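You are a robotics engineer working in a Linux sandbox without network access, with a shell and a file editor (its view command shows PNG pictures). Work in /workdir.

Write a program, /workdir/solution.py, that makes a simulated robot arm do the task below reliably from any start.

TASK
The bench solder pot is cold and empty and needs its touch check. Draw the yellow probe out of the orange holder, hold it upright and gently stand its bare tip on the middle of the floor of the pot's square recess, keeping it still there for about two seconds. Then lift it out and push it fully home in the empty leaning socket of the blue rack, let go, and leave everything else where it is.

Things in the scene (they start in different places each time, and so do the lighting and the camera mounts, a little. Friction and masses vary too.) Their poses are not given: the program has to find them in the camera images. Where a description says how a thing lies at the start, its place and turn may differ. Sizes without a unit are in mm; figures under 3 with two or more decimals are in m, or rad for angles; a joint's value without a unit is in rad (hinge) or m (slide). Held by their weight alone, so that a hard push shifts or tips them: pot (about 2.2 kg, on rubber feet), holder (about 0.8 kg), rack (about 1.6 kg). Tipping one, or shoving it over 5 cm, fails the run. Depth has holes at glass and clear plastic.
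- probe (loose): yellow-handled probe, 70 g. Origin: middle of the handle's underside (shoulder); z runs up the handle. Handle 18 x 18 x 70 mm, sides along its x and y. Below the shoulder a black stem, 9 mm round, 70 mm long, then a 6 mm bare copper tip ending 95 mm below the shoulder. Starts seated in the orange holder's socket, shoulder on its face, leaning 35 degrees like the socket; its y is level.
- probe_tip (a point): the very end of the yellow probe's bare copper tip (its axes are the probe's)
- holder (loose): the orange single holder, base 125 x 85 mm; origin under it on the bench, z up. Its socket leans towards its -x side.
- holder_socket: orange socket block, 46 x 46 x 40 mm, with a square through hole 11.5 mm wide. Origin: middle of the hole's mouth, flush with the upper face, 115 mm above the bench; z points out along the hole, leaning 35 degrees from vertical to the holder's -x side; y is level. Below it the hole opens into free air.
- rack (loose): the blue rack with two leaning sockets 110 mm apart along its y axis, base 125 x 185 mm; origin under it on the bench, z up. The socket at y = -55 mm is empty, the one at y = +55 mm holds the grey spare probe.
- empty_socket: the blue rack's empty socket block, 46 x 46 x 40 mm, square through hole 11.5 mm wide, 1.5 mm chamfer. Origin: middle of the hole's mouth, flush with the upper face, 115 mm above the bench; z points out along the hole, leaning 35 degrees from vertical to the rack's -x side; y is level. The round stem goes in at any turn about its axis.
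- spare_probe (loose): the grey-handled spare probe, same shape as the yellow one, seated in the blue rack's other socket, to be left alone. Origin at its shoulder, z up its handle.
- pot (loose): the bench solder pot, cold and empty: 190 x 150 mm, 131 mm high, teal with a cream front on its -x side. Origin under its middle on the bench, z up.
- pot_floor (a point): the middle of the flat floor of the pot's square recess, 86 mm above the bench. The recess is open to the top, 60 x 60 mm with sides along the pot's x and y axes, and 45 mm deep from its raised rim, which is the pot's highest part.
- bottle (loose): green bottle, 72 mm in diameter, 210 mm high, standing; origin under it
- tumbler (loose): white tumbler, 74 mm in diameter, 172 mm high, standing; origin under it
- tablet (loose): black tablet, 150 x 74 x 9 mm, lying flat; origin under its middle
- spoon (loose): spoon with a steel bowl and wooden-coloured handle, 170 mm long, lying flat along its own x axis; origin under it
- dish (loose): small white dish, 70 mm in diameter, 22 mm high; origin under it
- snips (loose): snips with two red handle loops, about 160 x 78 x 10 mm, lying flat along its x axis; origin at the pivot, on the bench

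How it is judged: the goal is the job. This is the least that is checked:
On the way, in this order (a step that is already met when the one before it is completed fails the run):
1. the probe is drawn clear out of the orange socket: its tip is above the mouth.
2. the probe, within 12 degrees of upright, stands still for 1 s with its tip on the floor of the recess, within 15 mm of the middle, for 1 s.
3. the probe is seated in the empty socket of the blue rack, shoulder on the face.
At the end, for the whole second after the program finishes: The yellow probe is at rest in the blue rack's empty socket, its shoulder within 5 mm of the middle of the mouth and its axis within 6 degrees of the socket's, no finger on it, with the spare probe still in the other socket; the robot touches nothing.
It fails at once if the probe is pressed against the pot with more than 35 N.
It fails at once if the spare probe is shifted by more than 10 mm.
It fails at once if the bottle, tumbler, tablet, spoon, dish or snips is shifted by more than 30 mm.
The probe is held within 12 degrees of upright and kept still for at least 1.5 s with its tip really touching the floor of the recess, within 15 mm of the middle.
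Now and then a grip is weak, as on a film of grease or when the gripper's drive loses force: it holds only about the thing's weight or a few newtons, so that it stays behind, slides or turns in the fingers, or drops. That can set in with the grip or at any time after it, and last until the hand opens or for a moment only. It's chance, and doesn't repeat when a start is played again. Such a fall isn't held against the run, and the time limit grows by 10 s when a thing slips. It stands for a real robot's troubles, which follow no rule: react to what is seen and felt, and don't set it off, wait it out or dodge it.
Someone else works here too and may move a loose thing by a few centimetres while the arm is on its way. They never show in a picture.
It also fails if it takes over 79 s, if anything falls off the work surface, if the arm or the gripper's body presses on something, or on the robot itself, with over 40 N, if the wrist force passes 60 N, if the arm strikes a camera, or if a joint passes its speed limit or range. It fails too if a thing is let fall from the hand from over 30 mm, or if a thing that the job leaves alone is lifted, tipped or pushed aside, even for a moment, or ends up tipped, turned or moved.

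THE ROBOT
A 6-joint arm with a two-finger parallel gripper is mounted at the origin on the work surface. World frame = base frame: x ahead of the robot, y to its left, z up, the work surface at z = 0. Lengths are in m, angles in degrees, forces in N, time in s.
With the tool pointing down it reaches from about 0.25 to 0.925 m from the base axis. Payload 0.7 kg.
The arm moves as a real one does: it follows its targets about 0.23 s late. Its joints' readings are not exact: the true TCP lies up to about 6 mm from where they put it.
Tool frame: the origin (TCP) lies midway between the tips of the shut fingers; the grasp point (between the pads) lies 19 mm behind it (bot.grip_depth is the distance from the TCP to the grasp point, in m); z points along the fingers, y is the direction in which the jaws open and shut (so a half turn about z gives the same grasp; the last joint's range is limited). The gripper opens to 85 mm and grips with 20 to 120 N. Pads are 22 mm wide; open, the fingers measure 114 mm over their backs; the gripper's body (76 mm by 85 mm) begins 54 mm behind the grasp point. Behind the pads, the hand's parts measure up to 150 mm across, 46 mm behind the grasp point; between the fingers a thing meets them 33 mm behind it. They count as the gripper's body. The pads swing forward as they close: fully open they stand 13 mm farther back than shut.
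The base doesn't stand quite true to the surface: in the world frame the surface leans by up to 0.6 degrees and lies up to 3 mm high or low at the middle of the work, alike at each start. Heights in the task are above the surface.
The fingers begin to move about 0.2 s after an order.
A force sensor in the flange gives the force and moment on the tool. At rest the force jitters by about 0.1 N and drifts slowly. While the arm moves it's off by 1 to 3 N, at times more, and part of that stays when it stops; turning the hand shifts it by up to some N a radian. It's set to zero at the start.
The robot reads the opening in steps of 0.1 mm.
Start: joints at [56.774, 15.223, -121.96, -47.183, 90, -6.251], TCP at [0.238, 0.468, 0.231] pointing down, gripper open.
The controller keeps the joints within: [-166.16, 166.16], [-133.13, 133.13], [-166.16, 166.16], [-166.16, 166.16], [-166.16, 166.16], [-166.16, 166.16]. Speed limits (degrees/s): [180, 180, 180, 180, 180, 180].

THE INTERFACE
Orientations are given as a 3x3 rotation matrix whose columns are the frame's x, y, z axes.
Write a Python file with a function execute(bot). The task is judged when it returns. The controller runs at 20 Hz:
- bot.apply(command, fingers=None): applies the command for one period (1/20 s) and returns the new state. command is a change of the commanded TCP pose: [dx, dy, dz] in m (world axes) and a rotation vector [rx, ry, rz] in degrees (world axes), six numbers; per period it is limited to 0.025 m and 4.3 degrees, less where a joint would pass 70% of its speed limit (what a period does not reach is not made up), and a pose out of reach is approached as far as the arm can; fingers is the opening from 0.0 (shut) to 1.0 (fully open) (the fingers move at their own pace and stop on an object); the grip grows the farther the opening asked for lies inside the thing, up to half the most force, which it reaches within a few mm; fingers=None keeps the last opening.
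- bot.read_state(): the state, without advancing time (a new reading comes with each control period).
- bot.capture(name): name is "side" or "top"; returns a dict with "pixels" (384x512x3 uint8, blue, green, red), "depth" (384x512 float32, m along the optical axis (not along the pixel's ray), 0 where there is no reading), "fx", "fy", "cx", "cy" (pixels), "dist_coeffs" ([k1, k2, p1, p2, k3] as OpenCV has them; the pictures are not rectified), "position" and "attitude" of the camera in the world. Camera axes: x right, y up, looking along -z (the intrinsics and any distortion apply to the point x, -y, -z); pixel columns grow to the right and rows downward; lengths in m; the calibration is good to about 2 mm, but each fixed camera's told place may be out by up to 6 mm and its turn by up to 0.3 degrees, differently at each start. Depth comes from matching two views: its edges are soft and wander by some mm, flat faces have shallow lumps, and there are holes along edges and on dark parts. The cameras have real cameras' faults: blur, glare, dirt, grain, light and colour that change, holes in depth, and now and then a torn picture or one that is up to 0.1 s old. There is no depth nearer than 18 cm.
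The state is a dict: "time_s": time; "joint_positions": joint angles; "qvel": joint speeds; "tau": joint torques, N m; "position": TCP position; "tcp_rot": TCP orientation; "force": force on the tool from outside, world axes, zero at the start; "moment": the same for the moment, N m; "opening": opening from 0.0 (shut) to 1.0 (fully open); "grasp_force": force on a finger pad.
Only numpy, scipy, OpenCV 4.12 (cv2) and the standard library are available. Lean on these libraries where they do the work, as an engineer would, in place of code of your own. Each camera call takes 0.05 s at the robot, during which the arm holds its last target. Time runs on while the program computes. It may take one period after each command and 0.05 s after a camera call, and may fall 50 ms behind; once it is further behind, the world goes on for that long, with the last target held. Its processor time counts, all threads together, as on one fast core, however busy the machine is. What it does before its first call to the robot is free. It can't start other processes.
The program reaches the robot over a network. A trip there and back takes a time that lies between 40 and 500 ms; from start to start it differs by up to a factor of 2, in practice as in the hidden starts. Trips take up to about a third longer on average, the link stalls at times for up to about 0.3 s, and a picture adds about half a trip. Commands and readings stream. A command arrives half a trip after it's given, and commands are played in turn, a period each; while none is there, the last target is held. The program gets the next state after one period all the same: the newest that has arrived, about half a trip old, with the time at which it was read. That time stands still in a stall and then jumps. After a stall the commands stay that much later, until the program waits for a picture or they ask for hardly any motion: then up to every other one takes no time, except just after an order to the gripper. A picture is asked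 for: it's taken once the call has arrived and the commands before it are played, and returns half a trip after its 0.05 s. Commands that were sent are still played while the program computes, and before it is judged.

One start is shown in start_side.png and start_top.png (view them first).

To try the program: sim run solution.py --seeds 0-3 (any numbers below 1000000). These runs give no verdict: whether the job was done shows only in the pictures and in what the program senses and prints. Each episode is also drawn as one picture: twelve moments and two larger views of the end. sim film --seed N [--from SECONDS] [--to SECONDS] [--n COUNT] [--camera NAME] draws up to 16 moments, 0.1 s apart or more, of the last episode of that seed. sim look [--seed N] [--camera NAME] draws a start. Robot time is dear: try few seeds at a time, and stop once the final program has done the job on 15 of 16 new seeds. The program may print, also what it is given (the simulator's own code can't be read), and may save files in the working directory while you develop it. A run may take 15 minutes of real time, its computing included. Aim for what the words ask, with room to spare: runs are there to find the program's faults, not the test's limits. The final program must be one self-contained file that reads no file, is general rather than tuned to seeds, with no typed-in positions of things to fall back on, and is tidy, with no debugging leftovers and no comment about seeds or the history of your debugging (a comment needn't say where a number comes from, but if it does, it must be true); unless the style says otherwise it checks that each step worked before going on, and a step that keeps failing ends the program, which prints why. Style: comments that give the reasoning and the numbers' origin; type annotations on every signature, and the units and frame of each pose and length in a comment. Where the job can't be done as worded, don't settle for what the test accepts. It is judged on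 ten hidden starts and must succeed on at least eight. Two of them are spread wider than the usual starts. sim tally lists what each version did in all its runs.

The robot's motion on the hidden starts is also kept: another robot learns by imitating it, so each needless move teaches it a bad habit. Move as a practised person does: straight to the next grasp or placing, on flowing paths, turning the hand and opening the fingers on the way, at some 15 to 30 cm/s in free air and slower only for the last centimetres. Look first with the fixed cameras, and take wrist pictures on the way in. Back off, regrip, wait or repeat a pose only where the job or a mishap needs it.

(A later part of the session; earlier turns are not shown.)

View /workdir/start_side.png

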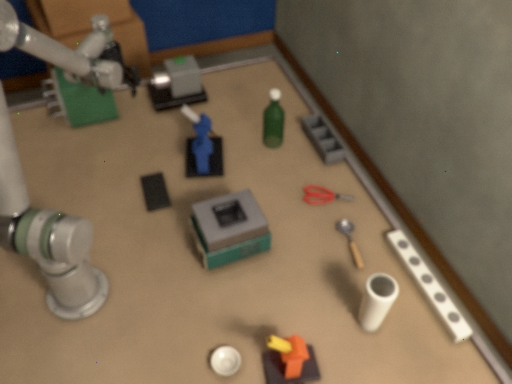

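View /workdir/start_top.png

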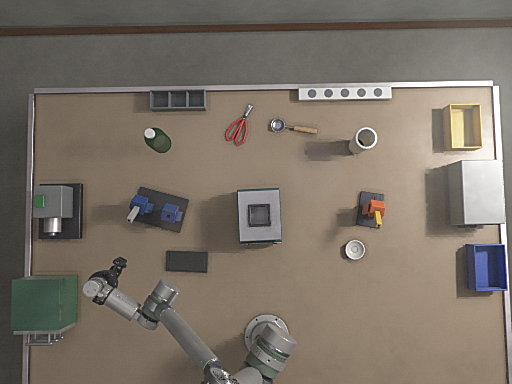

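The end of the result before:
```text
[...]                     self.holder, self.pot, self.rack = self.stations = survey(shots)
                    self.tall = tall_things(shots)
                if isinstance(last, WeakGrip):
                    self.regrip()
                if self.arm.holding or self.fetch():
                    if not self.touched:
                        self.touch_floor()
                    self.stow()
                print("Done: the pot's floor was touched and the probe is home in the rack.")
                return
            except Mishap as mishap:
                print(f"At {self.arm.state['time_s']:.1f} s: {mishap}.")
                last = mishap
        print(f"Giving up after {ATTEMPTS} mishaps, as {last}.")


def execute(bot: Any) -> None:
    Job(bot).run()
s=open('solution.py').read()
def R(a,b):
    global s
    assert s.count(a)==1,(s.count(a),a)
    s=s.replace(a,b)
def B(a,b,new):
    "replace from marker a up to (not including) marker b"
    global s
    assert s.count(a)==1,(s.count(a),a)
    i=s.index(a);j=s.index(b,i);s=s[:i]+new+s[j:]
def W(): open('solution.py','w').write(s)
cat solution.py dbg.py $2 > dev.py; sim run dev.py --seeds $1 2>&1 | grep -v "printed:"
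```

```bash
cd /workdir && sed -n 283,376p solution.py
```

```bash
cd /workdir && sed -n 868,992p solution.py; awk 'length>120{print FILENAME": "FNR": "length}' solution.py; cat dbg.py; which pyflakes flake8
```

```text
    normals = model.shapes[:, :3, :3] / np.linalg.norm(model.shapes[:, :3, :3], axis=1, keepdims=True)
    normals = np.concatenate([normals, -normals], 2)
    reach = corners[None] @ normals[:, None]  # [solid i, solid j, j's corner, i's face]
    own = reach[range(count), range(count)].max(1)
    gaps = reach.min(2) - own[:, None]
    outside = np.take_along_axis(view.place @ normals > own, gaps.argmax(2), 1)
    hides = np.where(gaps.max(2) >= gaps.max(2).T, outside, ~outside.T)  # j hides i
    outline = view.project(corners)
    low, high = outline.min(1), outline.max(1)
    hides &= ((low[:, None] < high[None]) & (high[:, None] > low[None])).all(2)
    np.fill_diagonal(hides, False)
    left, order = list(range(count)), []
    while left:
        order.append(left.pop(int(hides[left][:, left].sum(0).argmin())))
    return order


class Window:
    """The part of a picture around a model, and drawings in the same pixels."""

    def __init__(self, view: View, focus: Model, margin: int) -> None:
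        outline = view.project(focus.points()).reshape(-1, 2)
        self.view, self.low = view, np.floor(outline.min(0)).astype(int) - margin
        self.width, self.height = (int(n) for n in np.ceil(outline.max(0)) + margin - self.low)
        rows, columns = self.low[1] + np.arange(self.height), self.low[0] + np.arange(self.width)
        self.seen = view.pixels.take(rows, 0, mode="clip").take(columns, 1, mode="clip").astype(np.float32)
        self.in_picture = np.outer((rows >= 0) & (rows < view.pixels.shape[0]),
                                   (columns >= 0) & (columns < view.pixels.shape[1]))

    def draw(self, model: Model, order: Iterable[int], fine: int, by_face: bool) -> Array:
        """The model drawn fine times enlarged, as one number per material or, if asked, per box face."""
        def to_canvas(local: Array) -> Array:  # in OpenCV's fixed point, 4 bits
            pixels = self.view.project(model.points(local)) - self.low
            return np.rint(((pixels + 0.5) * fine - 0.5) * 16).astype(np.int32)

        corners, rings = to_canvas(CUBE), to_canvas(RINGS)
        eyes = (np.linalg.inv(model.shapes) @ np.append(self.view.place, 1)).tolist()
        canvas = np.zeros((self.height * fine, self.width * fine), np.uint8)
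        for i in order:
            if by_face and model.kinds[i] == BOX:
                for axis, eye in enumerate(eyes[i][:3]):
                    if abs(eye) > 1:
                        face = corners[i, FACES[axis, int(eye > 0)]]
                        cv2.fillConvexPoly(canvas, face, FIRST_FACE + 3 * i + axis, cv2.LINE_8, 4)
            else:
                hull = cv2.convexHull(rings[i] if model.kinds[i] == ROD else corners[i])
                cv2.fillConvexPoly(canvas, hull, int(model.materials[i]), cv2.LINE_8, 4)
        return canvas

    def paint(self, canvas: Array, colours: Array) -> Array:
        """A drawing filled in from a table of colours, at the picture's resolution."""
        table = np.zeros((256, 1, 3), np.float32)
        table[:len(colours), 0] = colours
        return cv2.resize(cv2.LUT(cv2.merge([canvas] * 3), table), (self.width, self.height), interpolation=cv2.INTER_AREA)

    def covered(self, model: Model) -> Array:
        """1 in the pixels that the model covers or nearly covers, else 0."""
        drawn = self.draw(model.ignored(), range(len(model.kinds)), 1, False)
        return cv2.dilate(drawn, np.ones((3, 3))).astype(np.float32)


def band_pass(image: Array, sigma: float, span: int, depth: float = 1.0) -> Array:
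    """The image blurred by sigma, less its local mean over span (both in pixels): shading drops out."""
    image = cv2.GaussianBlur(image, (0, 0), sigma, borderType=cv2.BORDER_REPLICATE)
    return image - depth * cv2.blur(image, (span, span), borderType=cv2.BORDER_REPLICATE)


def match(views: list[View], model: Model, offsets: Array, hidden: Model | None, focus: Model | None = None) -> Array:
    """How well the pictures show the model in its rough colours (about 1 at best), moved by each offset (m, world)."""
    focus = focus or model
    middle, agreement, possible = focus.points().mean((0, 1)), 0.0, 0.0
    for view in views:
        moves = view.project(middle + offsets) - view.project(middle)
        reach = int(abs(moves).max()) + 2
        small, large = Window(view, focus, 5), Window(view, focus, 5 + reach)
        drawing = small.paint(small.draw(model, back_to_front(view, model), 2, False), PALETTE)
        # Logarithms make it independent of the exposure; tanh keeps glare and clutter from outweighing the rest.
        wanted = np.tanh(4 * band_pass(np.log(drawing + 30), np.hypot(1.0, BLUR[view.name]), 11))
        seen = np.tanh(4 * band_pass(np.log(large.seen + 30), 1.0, 11))
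        visible = np.float32(large.in_picture * (1 if hidden is None else 1 - large.covered(hidden)))
        places = (moves + reach).T[::-1]
        agreement += map_coordinates(cv2.matchTemplate(seen * visible[..., None], wanted, cv2.TM_CCORR), places, order=1)
        # Hidden parts count a little, or hiding the whole model would be a perfect match.
        possible += map_coordinates(cv2.matchTemplate(0.8 * visible + 0.2, (wanted ** 2).sum(2), cv2.TM_CCORR), places, order=1)
    return agreement / possible


class Comparison(Window):
    """A window compared with drawings of a model.

    The faces' colours are solved for by least squares, so the light does not matter. Both sides
    are band-passed, and pixels that fit badly (shadows, glare, clutter) are weighted down.
    """
```

```text
    def measure_hand(self, views: list[View], scenery: Model) -> None:
        """Update the arm's offset and, with the probe in the hand, the grip."""
        robot, tool = self.robot_model(), self.tool()
        focus = FINGERS_EXTENT.at(tool)
        offsets = grid(*[np.linspace(-2.5, 2.5, 21) * self.offset_spread] * 3)
        scores = match(views, robot, offsets, None, focus)
        best = int((scores - 0.01 * (offsets ** 2).sum(1) / self.offset_spread ** 2).argmax())
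        if scores[best] < MIN_MATCH:
            raise Mishap("the hand cannot be seen")
        start, steps, spread = offsets[best], np.full(3, 1.5 * MM), np.full(3, self.offset_spread)

        def build(unknowns: Array, _: View) -> Model:
            moving = robot + PROBE.at(tool @ self.regripped(unknowns[3:])) if self.arm.holding else robot
            return moving.at(frame(unknowns[:3])) + scenery

        def fit_held(slip: Array, across: float, lengthwise: float, turn: float) -> tuple[Array, Model]:
            outline = (focus + PROBE.at(tool @ self.regripped(slip))).at(frame(start))
            # The pads fix the probe's y, up to the hand model's error.
            return refine(views, build, outline, np.r_[start, slip], np.r_[steps, steps, DEG], np.r_[0, 0, 0, slip],
                          np.r_[spread, across, 1 * MM, lengthwise, turn]), outline

        if self.arm.holding:
            # Once the floor has been touched, it is known well how far the probe sticks out.
            found, outline = fit_held(np.zeros(4), 3 * MM, (1 if self.touched else 3) * MM, 2 * DEG)
            slip = self.search_slip(views, shifted(tool, found[:3]), robot.at(frame(found[:3])))
            if abs(slip).max() > 1e-6:
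                rival, rival_outline = fit_held(slip, 10 * MM, 10 * MM, 10 * DEG)
                outline += rival_outline
                gain = misfit(views, build, outline, found) - misfit(views, build, outline, rival)
                if gain > SLIP_EVIDENCE:
                    found = rival
            self.grip = self.regripped(found[3:])
        else:
            found = refine(views, build, focus.at(frame(start)), start, steps, np.zeros(3), spread)
        self.offset, self.offset_spread = self.offset + found[:3], 3.5 * MM  # it changes that much between stations

    def search_slip(self, views: list[View], tool: Array, robot: Model) -> Array:
        """How the probe has moved between the pads, coarsely, as regripped takes it; zero unless it clearly has."""
        turns = np.arange(-90, 91, 3) * DEG
        slides = grid(np.arange(-12, 13, 3) * MM, np.arange(-39, 22, 3) * MM)  # across and along the probe
        grips = np.array([self.regripped((0, 0, 0, turn)) for turn in turns])
        moves = (slides[None, :, :1] * np.cross((0, 1, 0), grips[:, :3, 2])[:, None]
                 + slides[None, :, 1:] * grips[:, None, :3, 2])
        shoulders = (grips[:, None, :3, 3] + moves).reshape(-1, 3) @ tool[:3, :3].T + tool[:3, 3]
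        axes = np.repeat(grips[:, :3, 2], len(slides), 0) @ tool[:3, :3].T
        scores, shares = probe_evidence(views, shoulders, axes, robot)
        changes = np.c_[moves.reshape(-1, 3), np.repeat(turns, len(slides))]
        size = np.hypot(np.linalg.norm(changes[:, :3], axis=1) / (4 * MM), changes[:, 3] / (4 * DEG))
        best = int((scores - 0.15 * np.minimum(size, 1) - 0.005 * size).argmax())
        if shares[best] < (0.1 if size[best] < 1 else 0.25):  # a slip must show more clearly than no slip
            raise Mishap("the probe cannot be seen in the hand")
        return changes[best]

    def yellow_share(self, views: list[View], pose: Array) -> float:
        """How much of the handle of a probe at this pose is seen yellow, in the better view."""
        return float(probe_evidence(views, pose[None, :3, 3], pose[None, :3, 2], self.robot_model())[1][0])

    # ---- travelling

    def note_exit(self, direction: Array, distance: float, start: Array) -> None:
        """Remember that free air is a distance (m) in a direction from a TCP pose (base frame)."""
        self.exit, self.exit_from = (direction.copy(), distance), start[:3, 3].copy()

    def way_out(self) -> list[Leg]:
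        """What is left of the straight move out of the socket or recess, or away from the handle."""
        direction, distance = self.exit
        left = distance - (self.arm.target[:3, 3] - self.exit_from) @ direction
        return [(shifted(self.arm.target, min(left, distance + 0.02) * direction), NEAR)] if distance and left > MM else []

    def travel(self, way_in: list[Leg], fingers: float | None = None) -> None:
        """Out, over everything on the bench and in again, turning the hand on the way."""
        legs = self.way_out()
        # What hangs lowest is kept high enough: the probe's tip, or the fingertips.
        pivot = along(self.grip, -PROBE_LENGTH)[:3, 3] if self.arm.holding else np.zeros(3)
        first, last = legs[0][0] if legs else self.arm.target, way_in[0][0]
        start, end = (pose[:3, 3] + pose[:3, :3] @ pivot for pose in (first, last))
        joints = np.radians(self.arm.state["joint_positions"]) if np.isnan(joints_for(first)[0]) else joints_for(first)
        distance = np.hypot(*(end - start)[:2])
        if distance > 0.07 or abs(joints_for(last) - joints).max() > 20 * DEG:
            beside = np.linalg.norm(self.tall[:, None, :2] - np.linspace(start, end, 30)[:, :2], axis=2).min(1) < 0.07
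            height = max(CARRY_HEIGHT + (0 if self.arm.holding else 0.02), self.tall[beside, 2].max(initial=0) + 0.03)
            for share in (0.15, 0.38, 0.62, 0.85):
                # Turning as the joints would keeps the last one from winding past its end.
                pose = np.eye(4)
                pose[:3, :3] = attitude_for(joints + share * (joints_for(last) - joints))
                place = start + share * (end - start)
                place[2] = max(place[2], height)
                pose = shifted(pose, place - pose[:3, :3] @ pivot)
                # Where the straight line passes close to the base, bow out so the elbow need not fold right up.
                outward = np.r_[place[:2] / np.hypot(*place[:2]), 0]
                bowed = (shifted(pose, bow * outward) for bow in (*np.arange(0, 0.2, 0.01), -0.03, -0.06))
                legs.append((next((one for one in bowed if self.usable([one], 152 * DEG)), pose), CRUISE))
        self.arm.follow(legs + way_in, fingers, pivot)
        self.exit = (self.exit[0], 0.0)

    def usable(self, tools: Iterable[Array], fold: float = 160 * DEG) -> bool:
        """Whether the arm reaches all the TCP poses (base frame) with its elbow folded by less than fold."""
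        return all(joints_for(tool)[2] > -fold for tool in tools)

    def best_spin(self, seat: Array, rises: Sequence[float], obstacle: Model | None = None) -> Array:
        """The probe pose spun about its axis as little as the arm allows, at the seat and at rises (m) above it."""
        for spin in sorted(range(-150, 181, 30), key=abs):
            pose = seat @ frame(turn=(0, 0, spin * DEG))
            if not self.usable((self.command_for(along(pose, rise)) for rise in rises), 156 * DEG):
                continue
            if obstacle is None or not hand_model(OPEN).at(pose @ np.linalg.inv(self.grip)).touches(obstacle):
                return pose
        raise Mishap("the arm cannot get there with this grip")

    # ---- taking the probe

    def take_from_socket(self, station: Station, mouth: Array) -> None:
        """Grasp the probe seated at a mouth (in the station's frame)."""
        # In line with the leaning handle the arm would fold up against its base, so the hand is held
        # steeper, but no more than needed: a steep hand hides the probe from the top camera.
        seats = [station.pose() @ mouth @ SEATED, self.rack.pose() @ EMPTY_MOUTH]
        for slant in np.arange(10, 56, 5) * DEG:
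            grip = self.grip_for(slant)
            if self.usable((self.command_for(along(seat, rise), grip) for seat in seats for rise in (0, 0.08, 0.16)), 151 * DEG):
                break
        self.travel([(self.command_for(along(seats[0], HOVER + 0.035), grip), CRUISE),
                     (self.command_for(along(seats[0], HOVER), grip), NEAR)], OPEN)
        views = self.look(station)
        probe = station.pose() @ mouth @ SEATED
        if self.yellow_share(views, probe) < 0.4:
solution.py: 76: 123
solution.py: 336: 123
solution.py: 364: 121
solution.py: 366: 128
solution.py: 470: 127
solution.py: 626: 127
solution.py: 686: 124
solution.py: 739: 138
solution.py: 793: 126
solution.py: 805: 121
solution.py: 834: 122
solution.py: 935: 123
solution.py: 986: 129
solution.py: 998: 123
solution.py: 1095: 121
solution.py: 1100: 129
solution.py: 1111: 121
solution.py: 1184: 140
solution.py: 1204: 121

# ---- development hooks
import pickle,time,os
LOG={'steps':[],'shots':[],'fits':[]}
def _wrap(cls,name,after):
    f=getattr(cls,name)
    def g(self,*a,**k):
        t=time.process_time();r=f(self,*a,**k);after(self,a,r,time.process_time()-t);return r
    setattr(cls,name,g)
np.set_printoptions(precision=1,suppress=True,linewidth=200)
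CUR=[None]
def _t(): return '%.1f'%CUR[0].arm.state['time_s'] if CUR[0] else ''
_wrap(Arm,'step',lambda s,a,r,t:LOG['steps'].append((s.target,s.state)))
_wrap(Arm,'pictures',lambda s,a,r,t:LOG['shots'].append((r,s.state,CUR[0].offset.copy(),CUR[0].grip.copy(),s.holding)))
_wrap(Arm,'feel_in',lambda s,a,r,t:print(_t(),'feel left %.1f'%(r[0]*1e3),'lateral',((s.state['position']-a[0][:3,3])-a[1]*((s.state['position']-a[0][:3,3])@a[1]))*1e3))
_wrap(Station,'fit',lambda s,a,r,t:(a[1] is None or a[3] is not None) and print(_t(),'fit',s.name,s.spot*[1e3,1e3,57.3],s.side_error[:2]*1e3,'%.2f'%t))
_sc=[]
_wrap(Station,'search',lambda s,a,r,t:_sc.append(round(r[1],2)))
def _mh(s,a,r,t):
    g=s.grip;sl=np.degrees(np.arctan2(g[0,2],-g[2,2]));gp=np.linalg.inv(g)@[0,0,-s.grip_depth,1]
    print(_t(),'hand',s.offset*1e3,('grip %.1f'%sl,gp[:3]*1e3) if s.arm.holding else '','scores',_sc,'%.2f'%t);_sc.clear()
    LOG['fits'].append((len(LOG['shots'])-1,a[0][1].place,(s.robot_model()+PROBE.at(s.tool()@g) if s.arm.holding else s.robot_model())+a[1],s.tool()))
_wrap(Job,'measure_hand',_mh)
_wrap(Job,'search_slip',lambda s,a,r,t:print('   slip',r*[1e3,1e3,1e3,57.3]) if r.any() and abs(r).max()>1e-6 else None)
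_wrap(Job,'handle_aside',lambda s,a,r,t:print('   aside %.1f %.2f'%(r*1e3,t)))
def execute(bot):
    j=Job(bot);CUR[0]=j
    try: j.run()
    finally:
        LOG['fits']=[(i,p,(m.shapes,m.kinds,m.materials),T) for i,p,m,T in LOG['fits']]
        n='%03d_%03d'%tuple(abs(LOG['shots'][0][0]['top']['position'][:2]*1e4)%1000)
        q=np.array([s['joint_positions'] for c,s in LOG['steps']]);gf=[(s['time_s'],round(s['grasp_force'])) for c,s in LOG['steps'] if .17<s['opening']<.207 and s['grasp_force']<45]
        print('log',n,'min q3 %.0f'%q[:,2].min(),'weak',gf[:1],len(gf))
        pickle.dump(LOG,open(f'/workdir/data/r{n}.pkl','wb'))
/bin/pyflakes
which: no flake8 in (/usr/local/sbin:/usr/local/bin:/usr/sbin:/usr/bin:/sbin:/bin)
```

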